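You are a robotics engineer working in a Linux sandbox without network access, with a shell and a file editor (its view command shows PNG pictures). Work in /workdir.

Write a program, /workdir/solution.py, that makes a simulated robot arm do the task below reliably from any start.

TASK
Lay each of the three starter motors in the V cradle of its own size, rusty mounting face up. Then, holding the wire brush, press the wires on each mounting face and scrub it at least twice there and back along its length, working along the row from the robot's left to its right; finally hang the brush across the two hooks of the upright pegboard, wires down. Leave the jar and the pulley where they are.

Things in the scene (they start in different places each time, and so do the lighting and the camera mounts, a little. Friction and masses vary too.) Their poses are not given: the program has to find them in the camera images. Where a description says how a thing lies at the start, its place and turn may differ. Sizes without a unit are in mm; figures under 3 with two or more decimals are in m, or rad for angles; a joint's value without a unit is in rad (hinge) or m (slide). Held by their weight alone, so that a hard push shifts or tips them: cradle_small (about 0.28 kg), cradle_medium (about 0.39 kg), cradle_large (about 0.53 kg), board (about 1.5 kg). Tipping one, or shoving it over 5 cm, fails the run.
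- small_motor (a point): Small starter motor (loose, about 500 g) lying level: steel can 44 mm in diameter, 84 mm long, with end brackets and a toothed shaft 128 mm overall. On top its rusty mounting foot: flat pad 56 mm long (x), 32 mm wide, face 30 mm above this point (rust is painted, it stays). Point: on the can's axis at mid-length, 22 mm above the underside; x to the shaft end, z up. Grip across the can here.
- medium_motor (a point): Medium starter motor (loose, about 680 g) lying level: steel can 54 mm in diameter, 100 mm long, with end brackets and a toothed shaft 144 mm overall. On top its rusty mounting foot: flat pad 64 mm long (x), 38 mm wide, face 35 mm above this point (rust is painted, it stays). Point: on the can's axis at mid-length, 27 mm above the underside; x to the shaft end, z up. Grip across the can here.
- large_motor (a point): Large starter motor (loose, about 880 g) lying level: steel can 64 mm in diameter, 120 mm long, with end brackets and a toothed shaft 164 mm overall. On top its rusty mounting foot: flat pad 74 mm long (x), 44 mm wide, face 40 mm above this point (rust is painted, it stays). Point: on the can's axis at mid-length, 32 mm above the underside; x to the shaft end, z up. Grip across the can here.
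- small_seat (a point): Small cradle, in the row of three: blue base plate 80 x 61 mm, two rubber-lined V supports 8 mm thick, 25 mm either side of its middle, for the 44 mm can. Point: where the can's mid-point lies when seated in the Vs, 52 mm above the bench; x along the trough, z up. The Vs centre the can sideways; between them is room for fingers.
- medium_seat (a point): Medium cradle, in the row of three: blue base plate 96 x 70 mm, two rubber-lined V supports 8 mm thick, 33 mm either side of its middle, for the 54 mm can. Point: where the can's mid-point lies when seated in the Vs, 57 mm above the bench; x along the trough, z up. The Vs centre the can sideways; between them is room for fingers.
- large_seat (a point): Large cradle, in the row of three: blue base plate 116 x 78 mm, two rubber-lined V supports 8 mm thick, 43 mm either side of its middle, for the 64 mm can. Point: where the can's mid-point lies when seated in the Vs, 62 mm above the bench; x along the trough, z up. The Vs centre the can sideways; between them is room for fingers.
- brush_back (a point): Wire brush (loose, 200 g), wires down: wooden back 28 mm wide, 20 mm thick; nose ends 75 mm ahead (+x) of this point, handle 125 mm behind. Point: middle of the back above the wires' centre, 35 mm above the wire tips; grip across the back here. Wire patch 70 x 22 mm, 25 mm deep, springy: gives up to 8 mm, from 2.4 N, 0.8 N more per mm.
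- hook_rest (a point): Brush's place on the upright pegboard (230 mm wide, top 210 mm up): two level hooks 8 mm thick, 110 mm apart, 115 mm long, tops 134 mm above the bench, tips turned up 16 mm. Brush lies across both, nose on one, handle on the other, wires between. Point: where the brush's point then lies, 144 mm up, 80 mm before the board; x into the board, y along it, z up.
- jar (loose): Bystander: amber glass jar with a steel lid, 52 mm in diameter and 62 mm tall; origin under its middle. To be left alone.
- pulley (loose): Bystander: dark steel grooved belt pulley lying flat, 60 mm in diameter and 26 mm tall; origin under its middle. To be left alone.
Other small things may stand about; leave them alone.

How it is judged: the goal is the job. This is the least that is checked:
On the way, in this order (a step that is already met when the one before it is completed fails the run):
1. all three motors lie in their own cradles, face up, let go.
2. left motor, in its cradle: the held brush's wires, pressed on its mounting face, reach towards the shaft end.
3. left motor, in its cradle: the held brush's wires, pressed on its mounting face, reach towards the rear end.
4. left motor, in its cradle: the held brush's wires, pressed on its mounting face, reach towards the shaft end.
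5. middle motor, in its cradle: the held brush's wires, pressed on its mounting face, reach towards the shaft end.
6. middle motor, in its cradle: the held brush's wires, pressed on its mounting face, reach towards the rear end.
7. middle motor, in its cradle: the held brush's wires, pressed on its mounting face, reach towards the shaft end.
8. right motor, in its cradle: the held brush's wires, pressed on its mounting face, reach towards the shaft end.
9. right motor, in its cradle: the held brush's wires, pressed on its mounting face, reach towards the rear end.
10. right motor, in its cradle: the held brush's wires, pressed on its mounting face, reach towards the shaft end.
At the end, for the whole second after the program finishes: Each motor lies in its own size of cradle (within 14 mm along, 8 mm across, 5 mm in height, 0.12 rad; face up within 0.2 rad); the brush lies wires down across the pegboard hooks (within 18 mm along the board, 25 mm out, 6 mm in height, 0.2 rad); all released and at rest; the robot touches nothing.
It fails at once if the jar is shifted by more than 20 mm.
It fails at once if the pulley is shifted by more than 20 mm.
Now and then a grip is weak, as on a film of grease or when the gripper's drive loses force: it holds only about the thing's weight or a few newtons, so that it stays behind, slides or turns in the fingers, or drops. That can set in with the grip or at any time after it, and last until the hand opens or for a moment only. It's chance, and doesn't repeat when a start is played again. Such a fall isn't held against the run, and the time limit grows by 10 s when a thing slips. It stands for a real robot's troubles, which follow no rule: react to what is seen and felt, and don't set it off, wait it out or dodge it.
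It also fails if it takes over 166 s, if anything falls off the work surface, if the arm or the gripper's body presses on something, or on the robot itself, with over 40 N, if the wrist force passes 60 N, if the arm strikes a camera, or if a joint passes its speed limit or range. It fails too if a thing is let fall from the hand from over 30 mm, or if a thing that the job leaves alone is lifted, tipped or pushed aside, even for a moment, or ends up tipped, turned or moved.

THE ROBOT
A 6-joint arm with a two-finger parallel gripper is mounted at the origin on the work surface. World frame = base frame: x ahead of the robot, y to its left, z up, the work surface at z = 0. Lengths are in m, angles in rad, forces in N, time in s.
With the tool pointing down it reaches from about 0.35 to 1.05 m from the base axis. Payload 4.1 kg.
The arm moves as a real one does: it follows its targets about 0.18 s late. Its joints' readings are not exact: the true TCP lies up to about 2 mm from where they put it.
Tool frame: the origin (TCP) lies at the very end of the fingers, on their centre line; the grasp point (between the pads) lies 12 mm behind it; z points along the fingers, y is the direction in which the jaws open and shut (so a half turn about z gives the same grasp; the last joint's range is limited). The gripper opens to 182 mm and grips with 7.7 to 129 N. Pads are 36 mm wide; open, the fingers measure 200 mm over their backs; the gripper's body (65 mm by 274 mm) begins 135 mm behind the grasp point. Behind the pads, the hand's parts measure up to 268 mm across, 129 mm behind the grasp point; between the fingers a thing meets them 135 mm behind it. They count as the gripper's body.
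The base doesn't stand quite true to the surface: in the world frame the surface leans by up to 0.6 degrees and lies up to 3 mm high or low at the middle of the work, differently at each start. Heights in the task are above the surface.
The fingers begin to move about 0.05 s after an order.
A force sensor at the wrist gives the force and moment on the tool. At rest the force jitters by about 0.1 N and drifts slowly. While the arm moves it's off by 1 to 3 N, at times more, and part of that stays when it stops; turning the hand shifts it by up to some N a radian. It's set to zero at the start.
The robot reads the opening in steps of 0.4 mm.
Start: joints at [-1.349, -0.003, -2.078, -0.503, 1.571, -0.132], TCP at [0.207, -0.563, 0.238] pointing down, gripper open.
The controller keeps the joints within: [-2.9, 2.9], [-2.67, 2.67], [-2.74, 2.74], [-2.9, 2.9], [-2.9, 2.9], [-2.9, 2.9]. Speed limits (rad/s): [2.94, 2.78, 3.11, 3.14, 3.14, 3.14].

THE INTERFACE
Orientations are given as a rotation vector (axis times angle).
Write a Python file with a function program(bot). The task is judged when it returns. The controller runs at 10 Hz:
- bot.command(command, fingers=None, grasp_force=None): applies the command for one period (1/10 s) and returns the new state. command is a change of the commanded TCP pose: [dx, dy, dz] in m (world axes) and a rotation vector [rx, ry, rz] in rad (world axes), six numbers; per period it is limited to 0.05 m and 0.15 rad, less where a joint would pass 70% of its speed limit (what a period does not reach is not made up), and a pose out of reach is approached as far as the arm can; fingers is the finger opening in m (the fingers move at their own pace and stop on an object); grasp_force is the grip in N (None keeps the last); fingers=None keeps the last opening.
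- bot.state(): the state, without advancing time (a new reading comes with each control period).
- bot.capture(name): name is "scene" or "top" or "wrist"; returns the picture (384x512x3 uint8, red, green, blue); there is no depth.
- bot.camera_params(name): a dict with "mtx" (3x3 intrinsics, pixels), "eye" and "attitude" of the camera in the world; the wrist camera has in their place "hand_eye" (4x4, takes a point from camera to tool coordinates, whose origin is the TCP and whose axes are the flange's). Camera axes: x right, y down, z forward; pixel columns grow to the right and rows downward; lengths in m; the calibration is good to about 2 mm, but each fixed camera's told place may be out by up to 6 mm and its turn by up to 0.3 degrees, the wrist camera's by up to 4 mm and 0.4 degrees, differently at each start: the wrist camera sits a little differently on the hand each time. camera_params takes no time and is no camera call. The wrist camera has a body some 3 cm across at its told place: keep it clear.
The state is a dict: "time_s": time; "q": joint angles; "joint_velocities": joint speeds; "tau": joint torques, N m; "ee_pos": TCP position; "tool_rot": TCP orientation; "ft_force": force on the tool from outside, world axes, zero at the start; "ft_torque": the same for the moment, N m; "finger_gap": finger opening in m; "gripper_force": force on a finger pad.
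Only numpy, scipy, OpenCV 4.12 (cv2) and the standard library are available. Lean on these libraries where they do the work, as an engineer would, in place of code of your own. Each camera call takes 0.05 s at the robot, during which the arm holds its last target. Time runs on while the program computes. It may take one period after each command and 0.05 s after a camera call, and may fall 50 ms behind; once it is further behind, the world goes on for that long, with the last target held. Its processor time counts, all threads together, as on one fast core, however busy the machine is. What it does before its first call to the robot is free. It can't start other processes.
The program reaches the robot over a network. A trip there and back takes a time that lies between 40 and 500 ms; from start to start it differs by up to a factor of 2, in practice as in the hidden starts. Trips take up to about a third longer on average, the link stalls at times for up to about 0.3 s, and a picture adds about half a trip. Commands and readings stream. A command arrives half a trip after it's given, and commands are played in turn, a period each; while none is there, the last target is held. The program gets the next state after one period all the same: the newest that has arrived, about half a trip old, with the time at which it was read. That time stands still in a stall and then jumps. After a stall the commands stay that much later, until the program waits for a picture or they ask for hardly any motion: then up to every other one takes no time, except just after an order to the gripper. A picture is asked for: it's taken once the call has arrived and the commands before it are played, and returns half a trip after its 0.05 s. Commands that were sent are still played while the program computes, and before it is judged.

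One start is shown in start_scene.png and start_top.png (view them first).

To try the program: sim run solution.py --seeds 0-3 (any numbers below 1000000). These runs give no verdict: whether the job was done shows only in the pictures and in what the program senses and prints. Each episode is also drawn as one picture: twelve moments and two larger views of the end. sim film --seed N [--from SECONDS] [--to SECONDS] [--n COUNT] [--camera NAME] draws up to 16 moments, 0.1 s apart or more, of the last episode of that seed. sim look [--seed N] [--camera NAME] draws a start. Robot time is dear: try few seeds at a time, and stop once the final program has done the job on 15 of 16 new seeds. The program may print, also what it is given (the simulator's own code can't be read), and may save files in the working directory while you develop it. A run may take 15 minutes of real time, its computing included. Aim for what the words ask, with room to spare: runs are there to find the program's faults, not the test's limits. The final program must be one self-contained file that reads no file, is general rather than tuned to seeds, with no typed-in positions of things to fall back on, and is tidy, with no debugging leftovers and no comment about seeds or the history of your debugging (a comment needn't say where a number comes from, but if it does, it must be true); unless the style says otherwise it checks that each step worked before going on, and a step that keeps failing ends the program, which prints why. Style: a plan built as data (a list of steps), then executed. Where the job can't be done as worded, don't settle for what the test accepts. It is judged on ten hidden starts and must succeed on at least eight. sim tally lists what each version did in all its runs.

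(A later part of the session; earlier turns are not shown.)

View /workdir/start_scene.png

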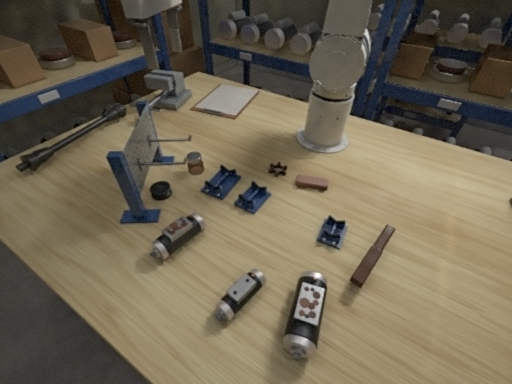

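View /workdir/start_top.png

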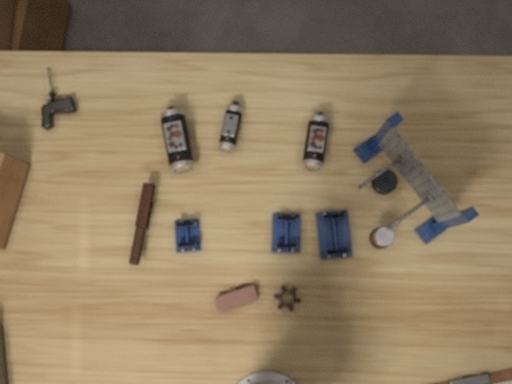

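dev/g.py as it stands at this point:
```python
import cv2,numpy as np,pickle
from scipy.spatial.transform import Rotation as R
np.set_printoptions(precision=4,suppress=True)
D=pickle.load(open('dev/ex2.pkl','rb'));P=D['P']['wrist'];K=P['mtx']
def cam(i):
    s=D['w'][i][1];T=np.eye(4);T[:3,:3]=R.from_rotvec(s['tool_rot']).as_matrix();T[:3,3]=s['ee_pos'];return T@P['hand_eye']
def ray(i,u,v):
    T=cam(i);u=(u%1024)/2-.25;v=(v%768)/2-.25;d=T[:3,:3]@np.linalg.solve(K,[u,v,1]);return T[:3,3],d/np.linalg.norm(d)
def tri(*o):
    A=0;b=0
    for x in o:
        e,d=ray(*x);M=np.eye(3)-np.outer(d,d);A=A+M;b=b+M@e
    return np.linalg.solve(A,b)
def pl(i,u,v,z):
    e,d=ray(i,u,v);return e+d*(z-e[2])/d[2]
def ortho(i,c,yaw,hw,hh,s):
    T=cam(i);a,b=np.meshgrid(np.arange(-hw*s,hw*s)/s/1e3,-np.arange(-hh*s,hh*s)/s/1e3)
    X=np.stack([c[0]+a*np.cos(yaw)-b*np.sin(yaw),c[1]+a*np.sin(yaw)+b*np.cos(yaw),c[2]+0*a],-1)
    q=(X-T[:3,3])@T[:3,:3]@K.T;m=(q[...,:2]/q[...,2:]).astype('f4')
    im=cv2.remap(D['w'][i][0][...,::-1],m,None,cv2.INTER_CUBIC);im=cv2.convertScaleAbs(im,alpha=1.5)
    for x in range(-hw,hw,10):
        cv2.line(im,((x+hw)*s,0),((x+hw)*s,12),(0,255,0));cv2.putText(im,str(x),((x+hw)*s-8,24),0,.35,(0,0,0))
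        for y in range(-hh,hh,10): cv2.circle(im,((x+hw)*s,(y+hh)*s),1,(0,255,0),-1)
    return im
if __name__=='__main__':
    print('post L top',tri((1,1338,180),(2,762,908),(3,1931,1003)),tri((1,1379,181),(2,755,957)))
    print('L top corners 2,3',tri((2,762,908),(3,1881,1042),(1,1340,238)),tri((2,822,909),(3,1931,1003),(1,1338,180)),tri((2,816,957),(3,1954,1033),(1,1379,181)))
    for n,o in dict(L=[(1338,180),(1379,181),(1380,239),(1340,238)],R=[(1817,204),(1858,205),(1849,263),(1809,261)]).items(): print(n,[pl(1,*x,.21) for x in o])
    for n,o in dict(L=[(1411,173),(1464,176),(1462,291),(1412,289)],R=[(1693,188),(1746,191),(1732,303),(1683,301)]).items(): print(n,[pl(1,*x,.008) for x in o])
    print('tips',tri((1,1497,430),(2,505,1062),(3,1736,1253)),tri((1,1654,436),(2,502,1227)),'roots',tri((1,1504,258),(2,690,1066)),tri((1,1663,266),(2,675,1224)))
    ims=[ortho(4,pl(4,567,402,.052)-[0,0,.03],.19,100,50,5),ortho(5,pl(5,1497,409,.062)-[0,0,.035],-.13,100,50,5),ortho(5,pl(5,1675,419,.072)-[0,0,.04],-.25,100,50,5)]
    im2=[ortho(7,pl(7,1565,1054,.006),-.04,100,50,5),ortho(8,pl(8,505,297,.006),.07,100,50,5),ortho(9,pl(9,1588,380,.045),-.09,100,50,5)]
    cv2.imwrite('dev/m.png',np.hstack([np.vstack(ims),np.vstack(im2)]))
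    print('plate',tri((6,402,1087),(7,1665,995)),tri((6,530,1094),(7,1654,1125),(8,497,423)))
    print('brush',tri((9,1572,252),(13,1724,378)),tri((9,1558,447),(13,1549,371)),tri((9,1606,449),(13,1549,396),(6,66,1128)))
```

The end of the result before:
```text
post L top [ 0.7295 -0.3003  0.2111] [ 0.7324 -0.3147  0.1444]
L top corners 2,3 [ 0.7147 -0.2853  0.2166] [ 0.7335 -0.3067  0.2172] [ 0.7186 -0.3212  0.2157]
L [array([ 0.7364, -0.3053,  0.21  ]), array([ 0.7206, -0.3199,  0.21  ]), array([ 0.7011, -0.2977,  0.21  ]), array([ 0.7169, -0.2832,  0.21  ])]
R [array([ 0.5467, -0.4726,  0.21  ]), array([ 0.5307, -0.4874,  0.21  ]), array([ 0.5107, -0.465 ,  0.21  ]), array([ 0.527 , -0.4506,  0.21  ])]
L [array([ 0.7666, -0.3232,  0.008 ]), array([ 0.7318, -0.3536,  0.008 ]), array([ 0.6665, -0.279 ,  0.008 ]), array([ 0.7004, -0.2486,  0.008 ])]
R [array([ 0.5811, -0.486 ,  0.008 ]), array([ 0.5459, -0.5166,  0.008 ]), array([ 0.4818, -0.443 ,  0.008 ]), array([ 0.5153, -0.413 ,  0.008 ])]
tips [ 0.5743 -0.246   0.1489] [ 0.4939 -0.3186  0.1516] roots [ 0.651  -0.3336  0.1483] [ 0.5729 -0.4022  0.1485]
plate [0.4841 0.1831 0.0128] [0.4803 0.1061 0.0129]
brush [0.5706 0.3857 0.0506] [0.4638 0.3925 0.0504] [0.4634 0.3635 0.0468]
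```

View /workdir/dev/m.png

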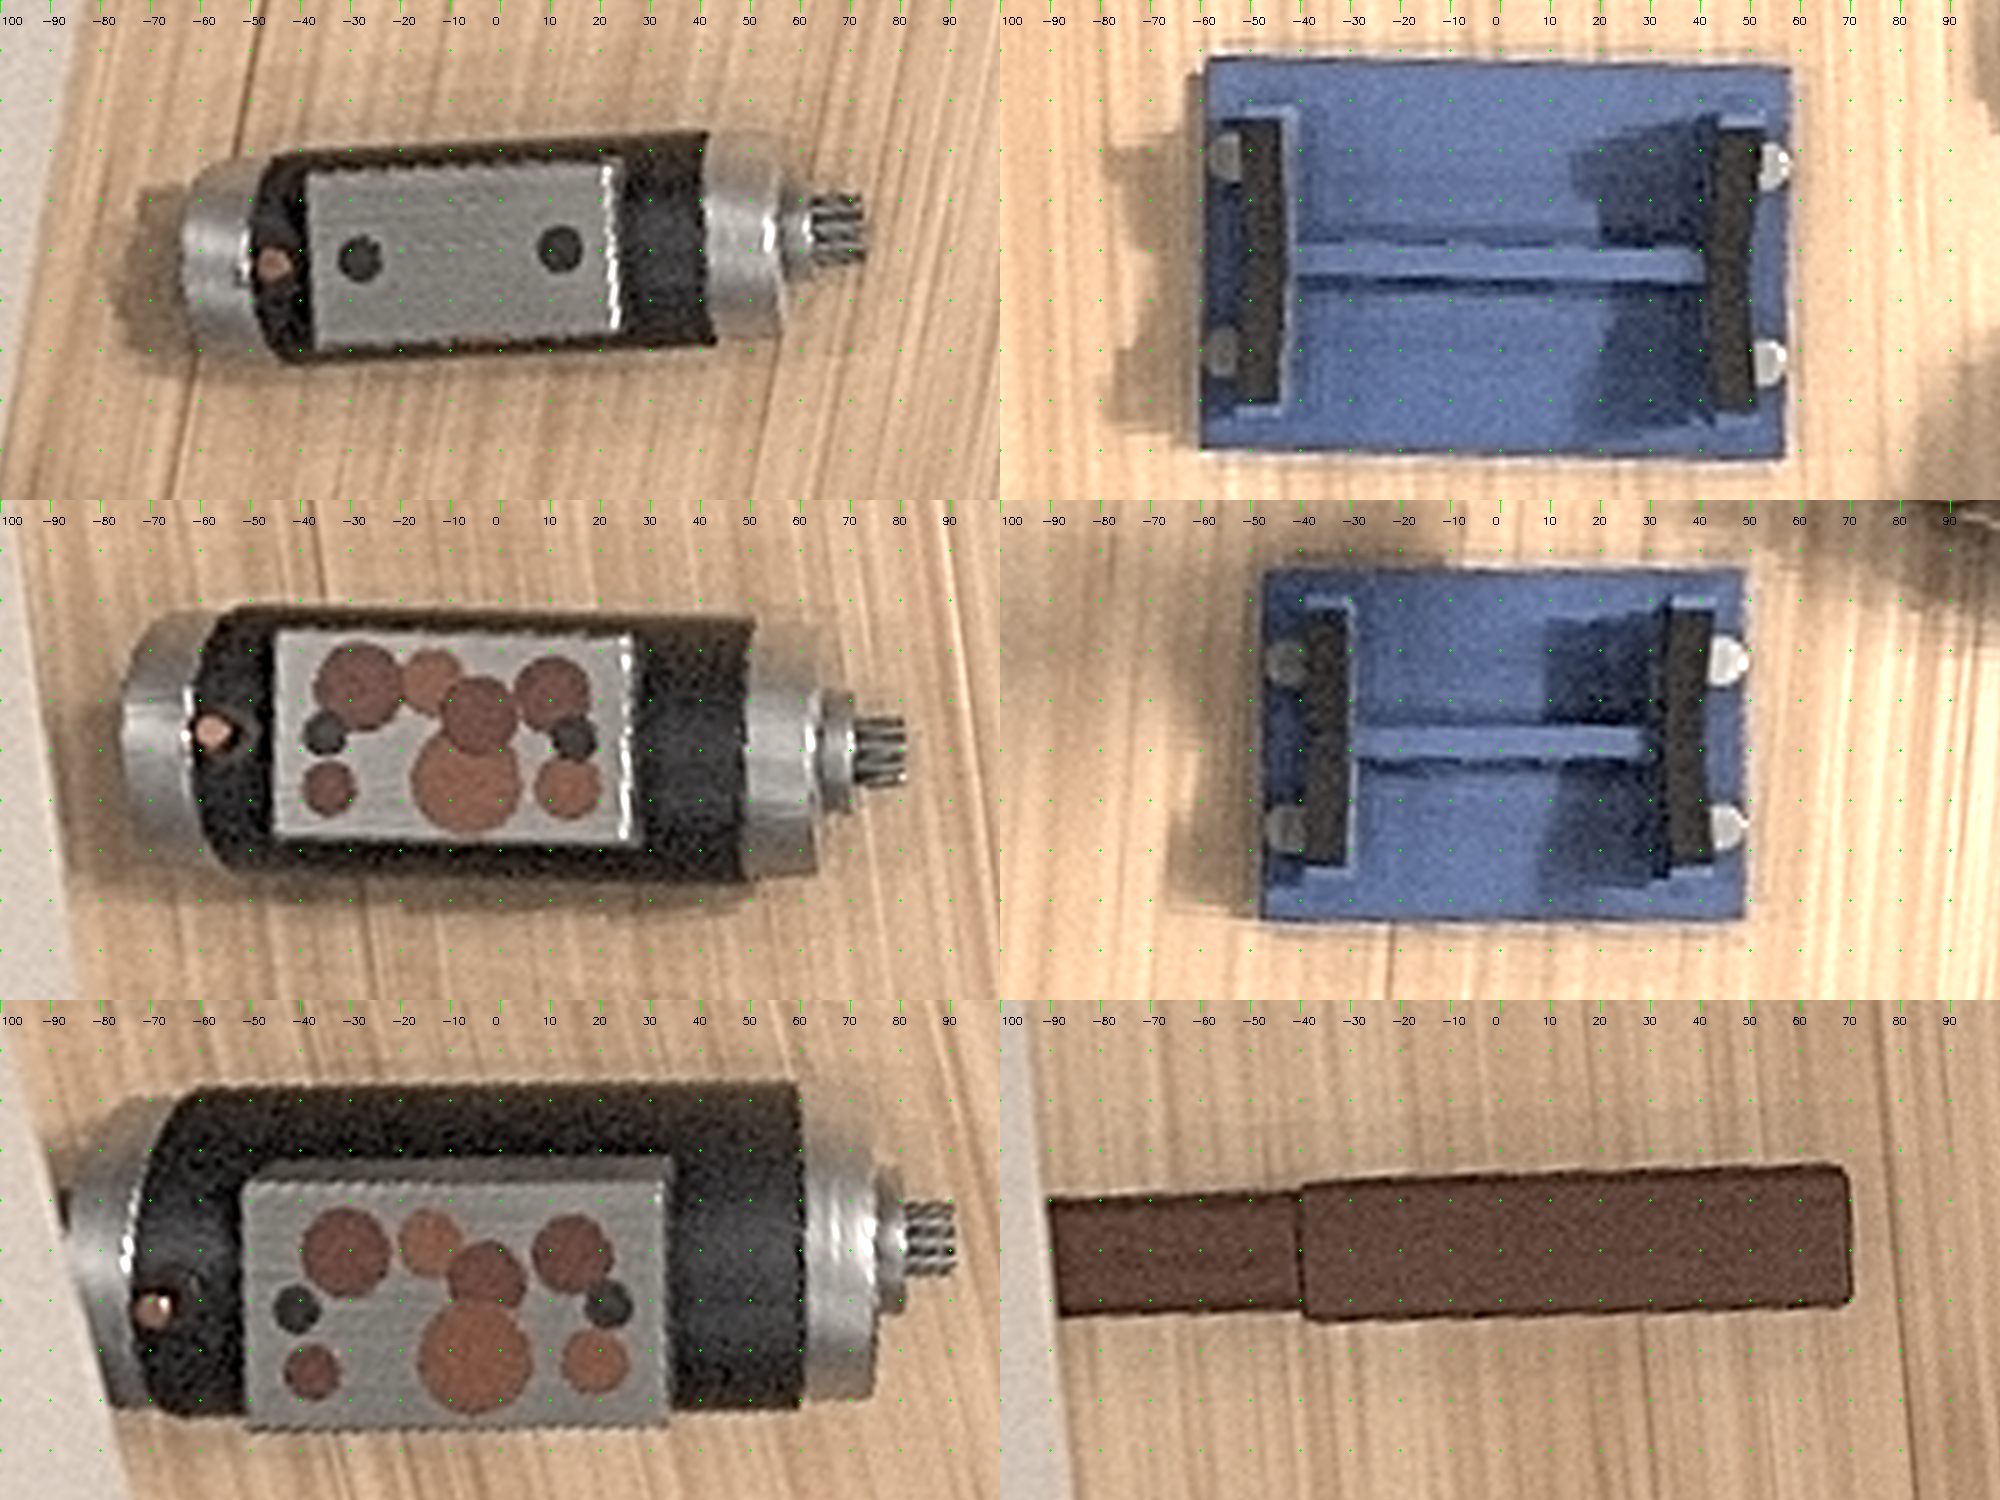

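```bash
cd /workdir; mkdir -p dev/tops; for s in $(seq 1 36); do f=$(sim look --seed $s --camera top | awk '{print $2}'); cp $f dev/tops/$s.png; done
cat > dev/t0.py <<'E'
import cv2,numpy as np
rows=[]
for s in (1,4,6,8):
    im=cv2.imread(f'dev/tops/{s}.png');rgb=cv2.GaussianBlur(im[...,::-1].astype('f4'),(0,0),.8);w=np.median(rgb.reshape(-1,3),0);rel=rgb/w;print(w)
    l=np.log(rel+.05);g=lambda a:cv2.applyColorMap(np.clip(a*255,0,255).astype('u1'),cv2.COLORMAP_JET)
    rows.append(np.hstack([im,g(rel.mean(2)/1.2),g((l[...,2]-l[...,0])/1.2),g((l[...,0]-l[...,1])/.4+.5)])[30:330])
cv2.imwrite('dev/m.png',np.vstack(rows))
im=[cv2.imread(f'dev/tops/{i}.png')[50:320,70:] for i in range(9,33)]
cv2.imwrite('dev/m0.png',np.vstack([np.hstack(im[i:i+4]) for i in range(0,24,4)]))
E
python3 dev/t0.py
```

View /workdir/dev/m.png

View /workdir/dev/m0.png

```text
[161.85416 143.05    110.20359]
[158.21289 138.34587 106.78072]
[149.74559  125.50317   99.540146]
[147.05652  127.82567  100.829285]
```

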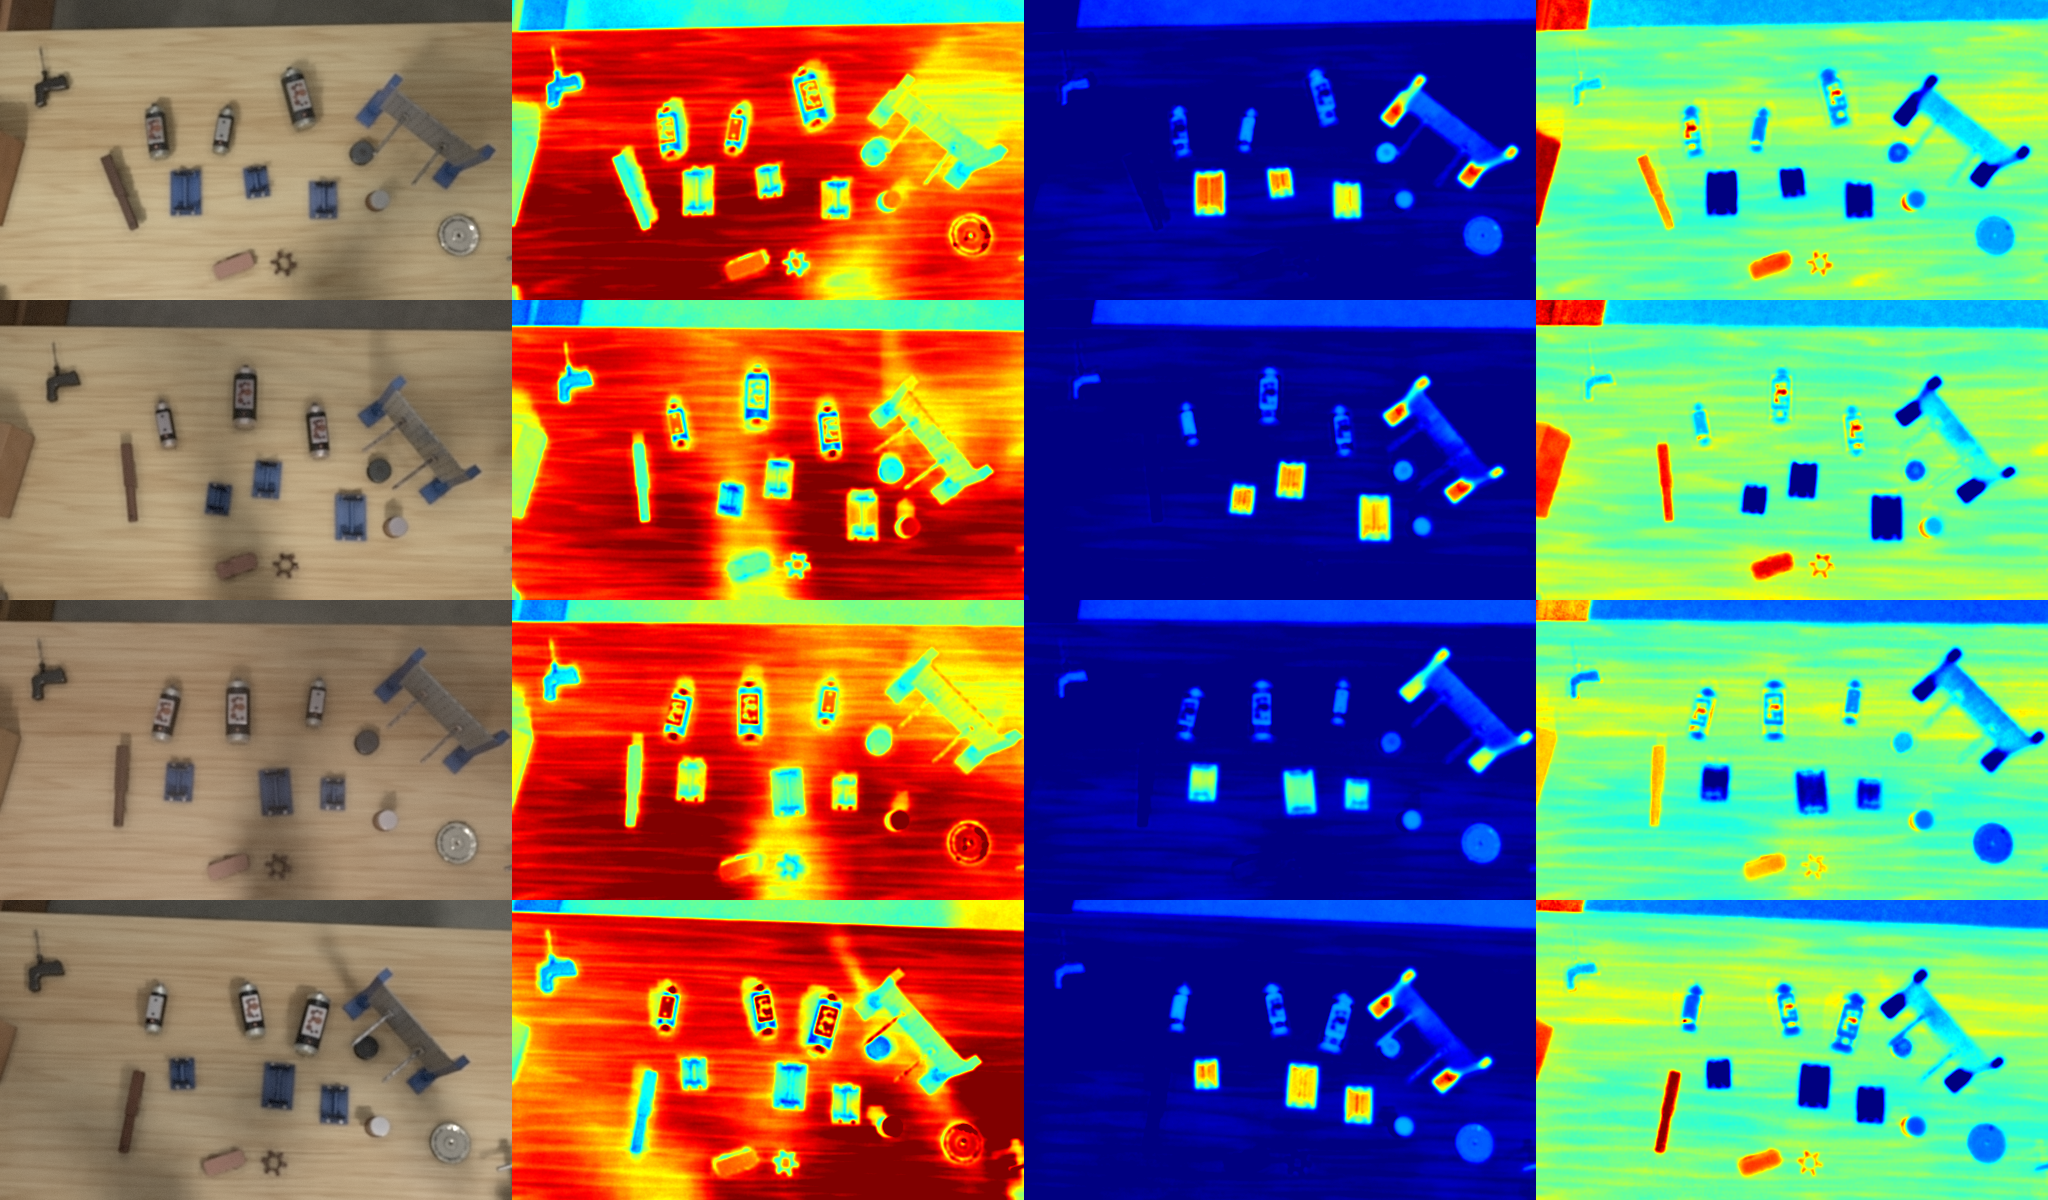

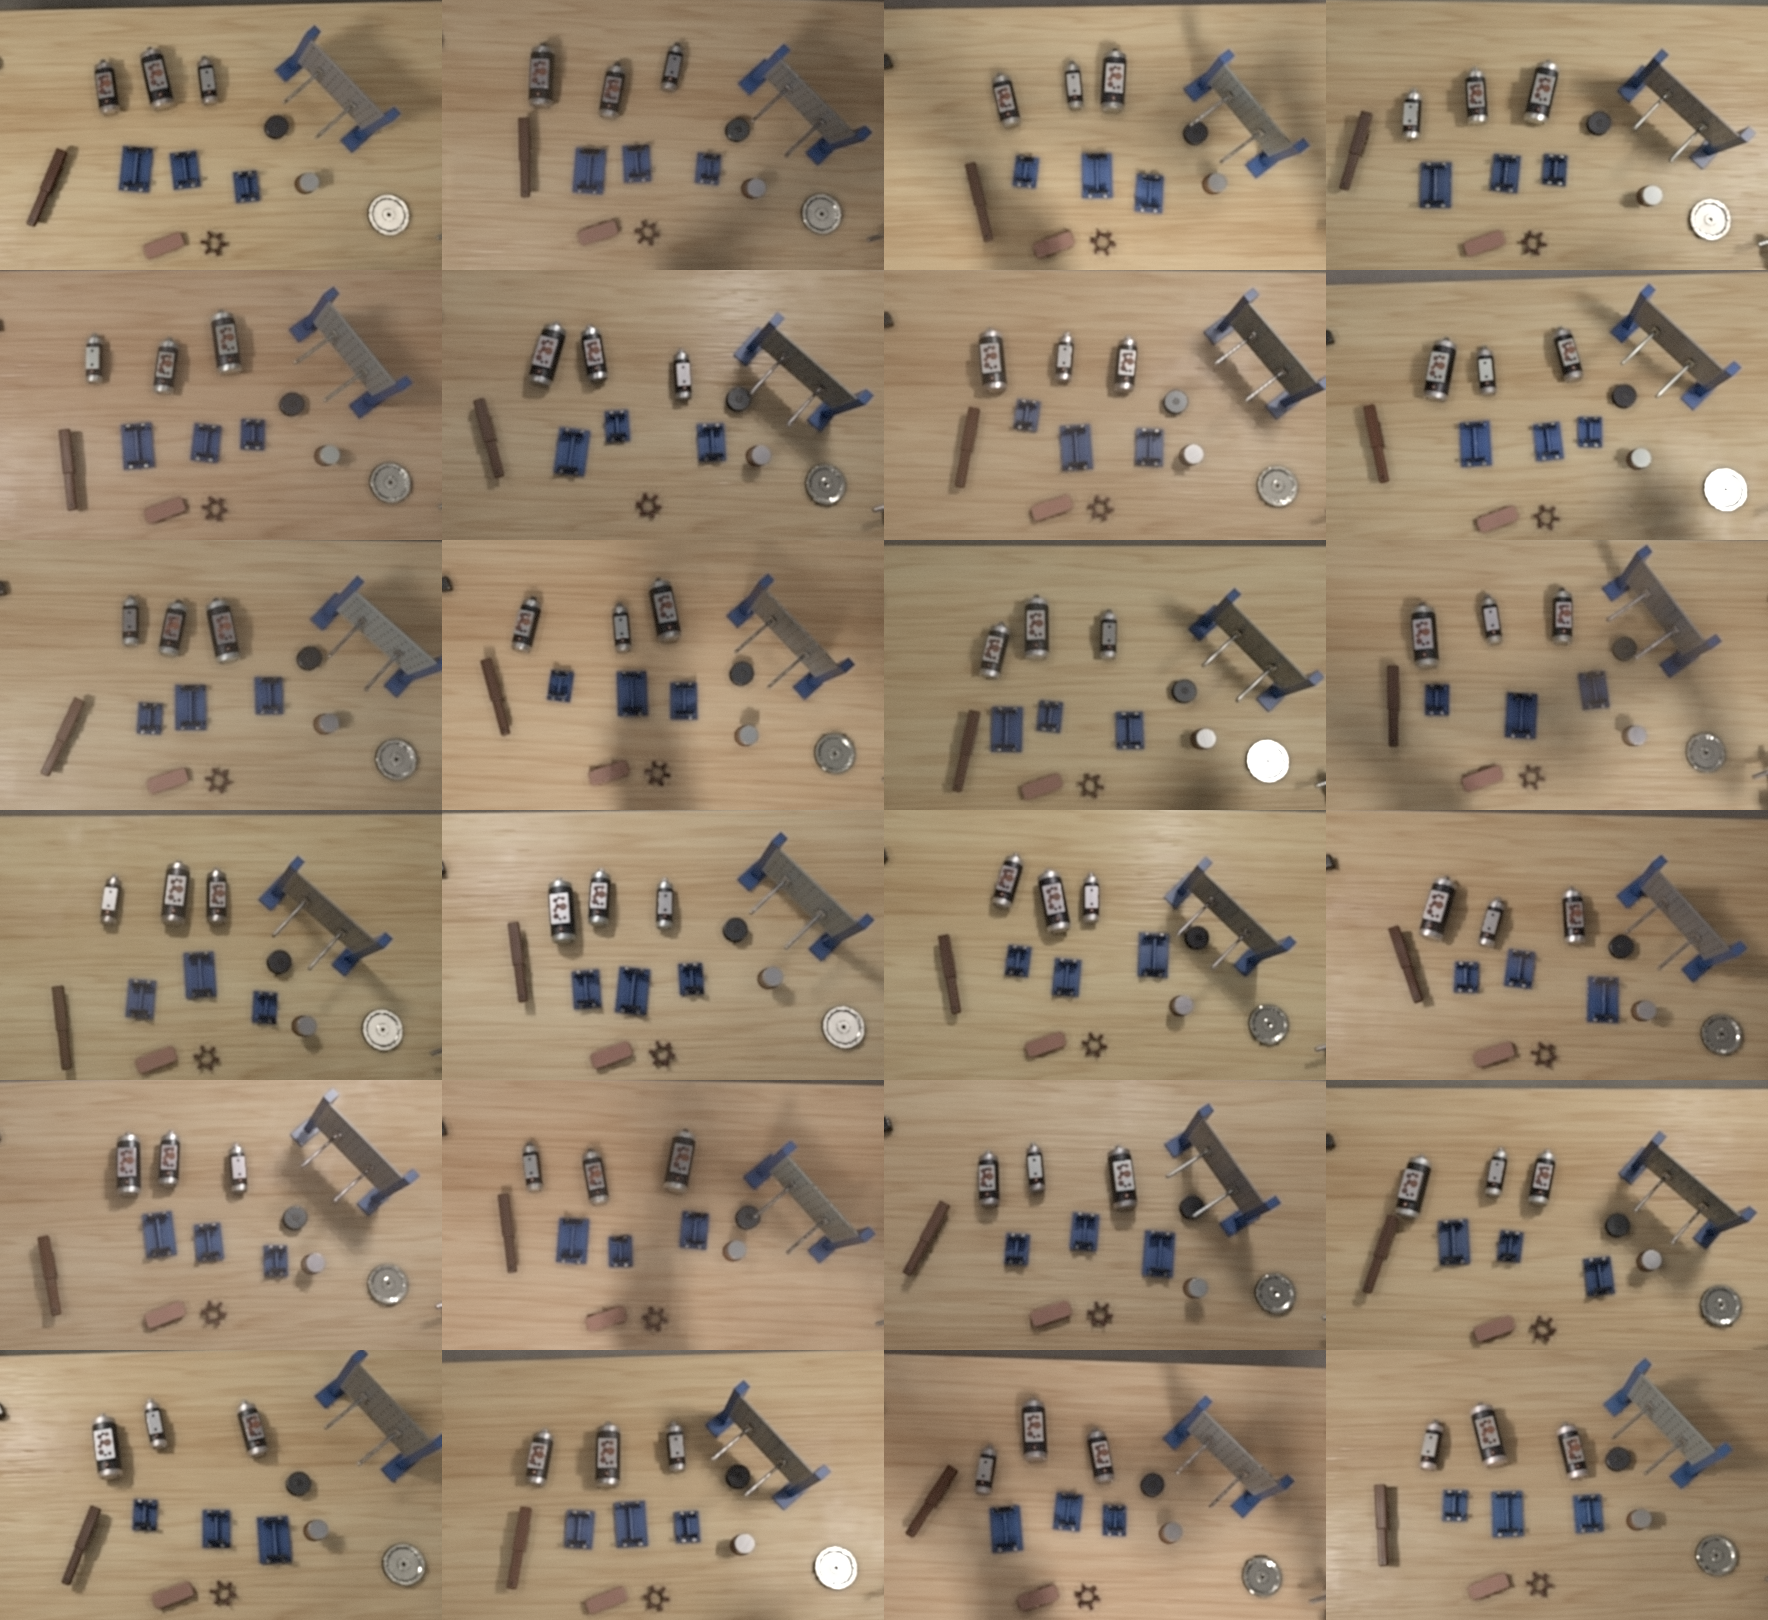

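```bash
cd /workdir; cat > dev/p1.py <<'E'
"""Seat three starter motors in their cradles, scrub their faces and hang up the brush.

Things are found by fitting their outlines to the pictures: roughly in the top
camera's, then closely in the wrist camera's.  The job is a list of steps (see
make_plan); each step checks its own result and is tried again if that is wrong.
Poses are 4x4 matrices; units are m, rad, N and s.
"""
import itertools

import cv2
import numpy as np
from numpy.linalg import inv, norm
from scipy.optimize import least_squares
from scipy.spatial.transform import Rotation

cv2.setNumThreads(1)


class StepFailed(Exception):
    """A step's check showed that it did not work."""


# ---------------------------------------------------------------- poses

def frame(position=(0, 0, 0), rotvec=(0, 0, 0)):
    pose = np.eye(4)
    pose[:3, :3] = cv2.Rodrigues(np.array(rotvec, float))[0]
    pose[:3, 3] = position
    return pose


def turn(x=0.0, y=0.0, z=0.0):
    return frame(rotvec=(x, y, z))


def level(position, yaw):
    return frame(position, (0, 0, yaw))


def shifted(pose, offset):
    return frame(offset) @ pose


def raised(pose, height):
    return shifted(pose, (0, 0, height))


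def at_height(pose, z):
    return raised(pose, z - pose[2, 3])


def transform(pose, points):
    return np.asarray(points) @ pose[:3, :3].T + pose[:3, 3]


def yaw_of(pose):
    return np.arctan2(pose[1, 0], pose[0, 0])


def roll_of(pose):
    return np.arctan2(pose[2, 1], pose[2, 2])


def difference(start, end):
    """Shift and rotation vector, in world axes, from one pose to another."""
    rotation = Rotation.from_matrix(end[:3, :3] @ start[:3, :3].T)
    return np.r_[end[:3, 3] - start[:3, 3], rotation.as_rotvec()]


def moved(pose, change):
    """The pose after a shift and a rotation in world axes."""
    result = frame(pose[:3, 3] + change[:3], change[3:])
    result[:3, :3] = result[:3, :3] @ pose[:3, :3]
    return result


def facing(pose, direction):
    """The pose or its half turn about z, whichever has x more along the direction."""
    return pose if pose[:2, 0] @ direction[:2] >= 0 else pose @ turn(z=np.pi)


# ---------------------------------------------------------------- the things
# outline(eye) gives short edge pieces in the thing's frame, as seen from eye.
# Each piece has the side that is lower in the thing's channel on its left.

def trace(corners, spacing=0.005):
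    """Cut a closed polygon into short pieces: an array (piece, end, xyz)."""
    corners = np.asarray(corners, float)
    sides = np.roll(corners, -1, axis=0) - corners
    counts = np.maximum(1, np.rint(norm(sides, axis=1) / spacing)).astype(int)
    pieces = np.repeat(sides / counts[:, None], counts, axis=0)
    ends = corners[0] + np.cumsum(pieces, axis=0)
    return np.stack([ends - pieces, ends], axis=1)


def rectangle(length, width, centre):
    signs = np.array([[1, -1, 0], [1, 1, 0], [-1, 1, 0], [-1, -1, 0]])
    return signs * (length / 2, width / 2, 0) + centre


class Thing:
    """Something to be found; height is that of its frame when it rests on the bench."""
    symmetric = True

    def __init__(self, name, channel, height):
        self.name, self.channel, self.height = name, channel, height
        self.pose = None


class Cradle(Thing):
    """Frame: the middle of the base plate's top."""

    def __init__(self, size, length, width, seat_height):
        super().__init__(f"{size} cradle", "warmth", 0.006)
        self.plate = trace(rectangle(length, width, (0, 0, 0)))
        self.seat_height = seat_height

    def outline(self, eye):
        return self.plate

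    def seat(self):
        return at_height(self.pose, self.seat_height)


class Motor(Thing):
    """Frame: the middle of the can, x along it, z out of the mounting face."""

    def __init__(self, size, diameter, length, pad, face, cradle):
        super().__init__(f"{size} motor", "light", diameter / 2)
        self.radius, self.length, self.pad, self.face = diameter / 2, length, pad, face
        self.cradle = Cradle(size, *cradle)

    def outline(self, eye):
        spread = np.arccos(self.radius / norm(eye[1:]))
        angles = np.arctan2(eye[1], eye[2]) + np.arcsin(np.linspace(-1, 1, 11) * np.sin(spread))
        arc = np.c_[np.full(11, self.length / 2),
                    self.radius * np.sin(angles), self.radius * np.cos(angles)]
        can = trace(np.r_[arc, arc[::-1] * (-1, 1, 1)])
        return np.r_[can, trace(rectangle(*self.pad, (0, 0, self.face))[::-1])]


class Brush(Thing):
    """Frame: the middle of the back above the wires, x to the nose."""
    symmetric = False

    def __init__(self):
        super().__init__("brush", "pallor", 0.035)

    def outline(self, eye):
        side = np.array([[-0.125, -0.012, 0.008], [-0.035, -0.012, 0.008],
                         [-0.035, -0.014, 0.008], [0.075, -0.014, 0.008]])
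        return trace(np.r_[side, side[::-1] * (1, -1, 1)])


class Board(Thing):
    """Frame: midway between the tops of the two feet, x into the board."""
    symmetric = False

    def __init__(self):
        super().__init__("pegboard", "warmth", 0.008)
        parts = []
        for side in (-1, 1):
            parts += [rectangle(0.100, 0.046, (0, side * 0.123, 0)),
                      rectangle(0.030, 0.022, (0, side * 0.124, 0.204)),
                      rectangle(0.115, 0.008, (-0.078, side * 0.055, 0.122))]
        self.edges = np.concatenate([trace(part, 0.007) for part in parts])

    def outline(self, eye):
        return self.edges


# ---------------------------------------------------------------- vision

# How far a fit may be expected to move: x, y, z, then the turns about them.
ON_BENCH = (0.02, 0.02, 0, 0, 0, 0.3)


class View:
    """A picture with the pose of its camera."""

    def __init__(self, image, mtx, camera, usable=None):
        self.image, self.mtx, self.camera = image, np.asarray(mtx), camera
        self.eye = camera[:3, 3]
        self.usable = np.ones(image.shape[:2], bool) if usable is None else usable
        self.gradients = {}

    def gradient(self, channel):
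        """Gradient of a channel that is high on the bench; a faint edge gives about 1."""
        if channel not in self.gradients:
            rgb = cv2.GaussianBlur(self.image.astype(np.float32), (0, 0), 0.8)
            wood = np.median(rgb[::4, ::4][self.usable[::4, ::4]], axis=0)
            mix = {"light": (8, 8, 8), "warmth": (50, 0, -50), "pallor": (-35, 50, 5)}[channel]
            values = np.log(rgb / wood + 0.3) @ np.float32(mix)
            slopes = [cv2.Sobel(values, cv2.CV_32F, dx, 1 - dx, scale=1 / 8) for dx in (1, 0)]
            self.gradients[channel] = np.dstack(slopes) * self.usable[..., None]
        return self.gradients[channel]

    def project(self, points):
        rays = (points - self.eye) @ (self.camera[:3, :3] @ self.mtx.T)
        return rays[..., :2] / rays[..., 2:]

    def on_plane(self, pixel, z):
        ray = self.camera[:3, :3] @ np.linalg.solve(self.mtx, np.r_[pixel, 1])
        return self.eye + ray * (z - self.eye[2]) / ray[2]

    def sample(self, channel, pixels):
        return cv2.remap(self.gradient(channel), pixels.astype(np.float32), None, cv2.INTER_CUBIC)

    def edges(self, thing, pose):
        """Points of the outline in the thing's frame, their pixels and their normals."""
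        pieces = thing.outline(transform(inv(pose), self.eye))
        ends = self.project(transform(pose, pieces))
        along = ends[:, 1] - ends[:, 0]
        normals = along[:, ::-1] * (-1, 1) / (norm(along, axis=1, keepdims=True) + 1e-9)
        return pieces.mean(axis=1), ends.mean(axis=1), normals

    def candidates(self, thing, count, cell=0.004):
        """Likely poses of the thing on the bench, anywhere within the arm's reach."""
        xs, ys = np.meshgrid(np.arange(0.1, 1.05, cell), np.arange(-0.75, 0.75, cell))
        grid = np.dstack([xs, ys, np.full_like(xs, thing.height)])
        slopes = self.sample(thing.channel, self.project(grid)) @ np.float32(self.camera[:2, :2].T)
        field = slopes / np.sqrt((slopes ** 2).sum(axis=2, keepdims=True) + 2)
        pieces = thing.outline(np.array([0, 0, 1.0]))
        pieces = pieces[pieces[:, :, 2].max(axis=1) < 0.025]
        half = int(norm(pieces, axis=2).max() / cell) + 2
        yaws = np.linspace(-np.pi / 2, np.pi / 2, half + 8, endpoint=False)
        scores = []
        for yaw in yaws:
            ends = transform(turn(z=yaw), pieces)[..., :2]
            column, row = np.rint(ends.mean(axis=1) / cell).astype(int).T + half
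            template = np.zeros((2 * half + 1, 2 * half + 1, 2), np.float32)
            np.add.at(template, (row, column), (ends[:, 1] - ends[:, 0])[:, ::-1] * (1, -1))
            scores.append(cv2.matchTemplate(field, template, cv2.TM_CCORR))
        scores = np.array(scores)
        best, poses = scores.max(axis=0), []
        for _ in range(count):
            column, row = cv2.minMaxLoc(best)[3]
            poses.append(level(grid[row + half, column + half], yaws[scores[:, row, column].argmax()]))
            cv2.circle(best, (column, row), int(0.03 / cell), 0, -1)
        return poses

    def slide(self, thing, pose, reach):
        """Score and pose of the best level shift of up to reach."""
        centre = self.project(pose[:3, 3])
        span = int(reach * self.mtx[0, 0] / norm(pose[:3, 3] - self.eye) / 1.5) + 1
        shifts = 1.5 * np.mgrid[-span:span + 1, -span:span + 1].reshape(2, -1).T
        _, pixels, normals = self.edges(thing, pose)
        slopes = self.sample(thing.channel, pixels[:, None] + shifts)
        scores = np.tanh(slopes @ np.float32(normals[..., None] / 2)).mean(axis=0)
        position = self.on_plane(centre + shifts[scores.argmax()], pose[2, 3])
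        return scores.max(), shifted(pose, position - pose[:3, 3])

    def nearest_edges(self, thing, pixels, normals, span):
        """Distance to the strongest edge along each normal, and whether it is a real one."""
        steps = np.arange(-span, span + 0.1, 0.2)
        slopes = self.sample(thing.channel, pixels[:, None] + steps[:, None] * normals[:, None])
        profiles = (slopes @ normals[..., None])[..., 0]
        peaks = profiles.argmax(axis=1)
        return steps[peaks], (profiles.max(axis=1) > 1) & (peaks > 0) & (peaks < len(steps) - 1)

    def refine(self, thing, pose, freedom):
        """Snap the outline to the picture; the score is the share of it that lies on edges."""
        axes = np.diag(freedom)[np.nonzero(freedom)]
        for span in (3, 2):
            points, pixels, normals = self.edges(thing, pose)
            distances, real = self.nearest_edges(thing, pixels, normals, span)

            def changed(amounts):
                return pose @ frame(*np.split(amounts @ axes, 2))

            def misfit(amounts):
                motion = self.project(transform(changed(amounts), points)) - pixels
                return np.r_[((motion * normals).sum(axis=1) - distances)[real], amounts]

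            pose = changed(least_squares(misfit, np.zeros(len(axes)), loss="soft_l1",
                                         f_scale=0.5, max_nfev=6).x)
        distances, real = self.nearest_edges(thing, *self.edges(thing, pose)[1:], 2)
        return np.mean(real * np.exp(-(distances / 1.2) ** 2)), pose

    def fit(self, thing, guesses, reach, freedom=ON_BENCH, keep=2):
        """Score and pose of the best fit that starts from one of the guesses."""
        rough = sorted((self.slide(thing, guess, reach) for guess in guesses), key=score_of)
        return max((self.refine(thing, pose, freedom) for _, pose in rough[-keep:]), key=score_of)


def score_of(fit):
    return fit[0]
E
cat > dev/t1.py <<'E'
import sys,pickle,time;sys.path.insert(0,'dev')
from p1 import *
np.set_printoptions(precision=4,suppress=True,linewidth=200)
D=pickle.load(open('dev/ex2.pkl','rb'));c=D['P']['top']
M=[Motor('small',.044,.084,(.056,.032),.030,(.080,.061,.052)),Motor('medium',.054,.1,(.064,.038),.035,(.096,.070,.057)),Motor('large',.064,.12,(.074,.044),.04,(.116,.078,.062))]
T=M+[m.cradle for m in M]+[Brush(),Board()]
ims=[]
for s in range(1,37):
    im=cv2.imread(f'dev/tops/{s}.png');v=View(im[...,::-1],c['mtx'],frame(c['eye'],c['attitude']));t=time.process_time();o=''
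    big=cv2.resize(im,None,fx=1,fy=1)
    for th in T:
        fs=[v.fit(th,[p] if th.symmetric else [p,p@frame((-.05*(th.name=='brush'),0,0),(0,0,np.pi))],.012) for p in v.candidates(th,6)]
        fs.sort(key=score_of,reverse=True);b=fs[0];sec=max([f[0] for f in fs if norm(f[1][:3,3]-b[1][:3,3])>.06]+[0])
        o+=f' {b[0]:.2f}/{sec:.2f}'
        for q in v.edges(th,b[1])[1]: cv2.circle(big,tuple(np.rint(q).astype(int)),0,{'s':(0,255,0),'m':(0,255,255),'l':(0,0,255)}.get(th.name[0],(255,0,255)))
    print(s,o,round(time.process_time()-t,2));ims.append(big[50:300,80:])
cv2.imwrite('dev/m.png',np.vstack([np.hstack(ims[i:i+4]) for i in range(8,36,4)]))
E
OMP_NUM_THREADS=1 python3 dev/t1.py
```

View /workdir/dev/m.png

```text
1  0.66/0.33 0.57/0.36 0.58/0.35 0.62/0.54 0.74/0.56 0.48/0.43 0.87/0.49 0.29/0.16 3.05
2  0.73/0.54 0.82/0.42 0.51/0.33 0.72/0.58 0.86/0.43 0.49/0.40 0.79/0.42 0.25/0.23 2.93
3  0.45/0.40 0.82/0.40 0.76/0.24 0.62/0.56 0.63/0.62 0.74/0.44 0.75/0.52 0.41/0.14 2.62
4  0.61/0.54 0.59/0.40 0.69/0.30 0.69/0.54 0.70/0.49 0.57/0.42 0.81/0.37 0.35/0.17 2.67
5  0.80/0.53 0.82/0.52 0.53/0.27 0.59/0.50 0.70/0.54 0.62/0.45 0.84/0.47 0.27/0.19 2.76
6  0.54/0.49 0.50/0.33 0.78/0.31 0.75/0.60 0.79/0.70 0.59/0.46 0.61/0.46 0.31/0.20 3.03
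7  0.55/0.55 0.52/0.43 0.59/0.35 0.67/0.65 0.70/0.64 0.65/0.51 0.74/0.51 0.59/0.17 3.05
8  0.51/0.50 0.79/0.39 0.75/0.39 0.73/0.70 0.72/0.54 0.51/0.46 0.86/0.44 0.36/0.24 2.45
9  0.74/0.60 0.62/0.45 0.75/0.34 0.77/0.54 0.71/0.45 0.47/0.45 0.74/0.44 0.30/0.12 2.96
10  0.78/0.57 0.74/0.46 0.57/0.34 0.67/0.59 0.59/0.54 0.59/0.43 0.87/0.31 0.20/0.13 2.94
11  0.79/0.52 0.74/0.41 0.72/0.35 0.66/0.55 0.66/0.58 0.48/0.43 0.88/0.42 0.38/0.17 2.82
12  0.55/0.55 0.79/0.48 0.78/0.32 0.61/0.49 0.65/0.52 0.65/0.45 0.68/0.45 0.46/0.16 2.82
13  0.51/0.38 0.81/0.41 0.71/0.25 0.62/0.59 0.71/0.62 0.68/0.46 0.72/0.43 0.30/0.18 2.81
14  0.56/0.39 0.80/0.47 0.30/0.20 0.73/0.57 0.69/0.62 0.79/0.51 0.71/0.45 0.37/0.14 2.91
15  0.51/0.37 0.77/0.44 0.62/0.41 0.82/0.50 0.69/0.68 0.64/0.47 0.84/0.00 0.50/0.17 3.02
16  0.62/0.36 0.55/0.48 0.22/0.20 0.67/0.61 0.68/0.57 0.54/0.40 0.78/0.39 0.51/0.13 2.61
17  0.73/0.42 0.76/0.48 0.69/0.29 0.64/0.59 0.63/0.60 0.56/0.54 0.65/0.55 0.24/0.17 2.34
18  0.82/0.42 0.49/0.48 0.71/0.46 0.82/0.56 0.82/0.53 0.48/0.38 0.75/0.35 0.21/0.18 3.03
19  0.81/0.61 0.41/0.36 0.73/0.22 0.63/0.55 0.68/0.48 0.59/0.44 0.88/0.00 0.47/0.16 2.92
20  0.41/0.41 0.77/0.45 0.53/0.34 0.59/0.56 0.76/0.43 0.45/0.44 0.89/0.35 0.39/0.17 2.97
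21  0.37/0.37 0.75/0.39 0.76/0.40 0.62/0.53 0.81/0.74 0.64/0.40 0.68/0.57 0.50/0.14 2.86
22  0.57/0.42 0.72/0.48 0.60/0.36 0.66/0.57 0.72/0.60 0.56/0.53 0.78/0.56 0.58/0.22 3.17
23  0.52/0.51 0.48/0.37 0.80/0.31 0.71/0.57 0.80/0.47 0.47/0.43 0.92/0.43 0.33/0.18 2.61
24  0.59/0.40 0.43/0.29 0.28/0.26 0.70/0.50 0.74/0.69 0.60/0.41 0.86/0.42 0.34/0.15 3.07
25  0.66/0.47 0.73/0.32 0.22/0.21 0.70/0.49 0.72/0.66 0.64/0.41 0.74/0.42 0.42/0.17 2.87
26  0.63/0.52 0.84/0.41 0.84/0.35 0.71/0.54 0.70/0.51 0.56/0.42 0.76/0.36 0.21/0.19 2.74
27  0.44/0.43 0.56/0.42 0.67/0.22 0.71/0.67 0.79/0.63 0.53/0.49 0.58/0.45 0.49/0.13 2.94
28  0.57/0.36 0.81/0.41 0.31/0.31 0.62/0.56 0.76/0.48 0.51/0.41 0.71/0.39 0.39/0.14 2.8
29  0.57/0.41 0.41/0.33 0.38/0.33 0.58/0.55 0.68/0.51 0.63/0.40 0.76/0.45 0.34/0.19 2.92
30  0.55/0.53 0.46/0.38 0.77/0.26 0.72/0.57 0.83/0.60 0.74/0.49 0.82/0.00 0.54/0.18 2.78
31  0.57/0.48 0.66/0.40 0.67/0.42 0.78/0.52 0.67/0.46 0.48/0.44 0.74/0.40 0.33/0.19 2.97
32  0.51/0.44 0.52/0.31 0.82/0.27 0.89/0.56 0.79/0.60 0.81/0.42 0.51/0.48 0.27/0.19 2.85
33  0.61/0.46 0.70/0.35 0.64/0.39 0.74/0.55 0.70/0.55 0.79/0.49 0.68/0.35 0.22/0.20 2.76
34  0.51/0.46 0.55/0.37 0.21/0.19 0.58/0.57 0.79/0.44 0.45/0.39 0.77/0.36 0.36/0.20 3.05
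35  0.76/0.46 0.64/0.46 0.77/0.39 0.63/0.57 0.66/0.56 0.66/0.38 0.67/0.43 0.42/0.19 2.07
36  0.57/0.51 0.41/0.34 0.67/0.35 0.85/0.55 0.87/0.74 0.71/0.44 0.72/0.49 0.36/0.13 1.82
```

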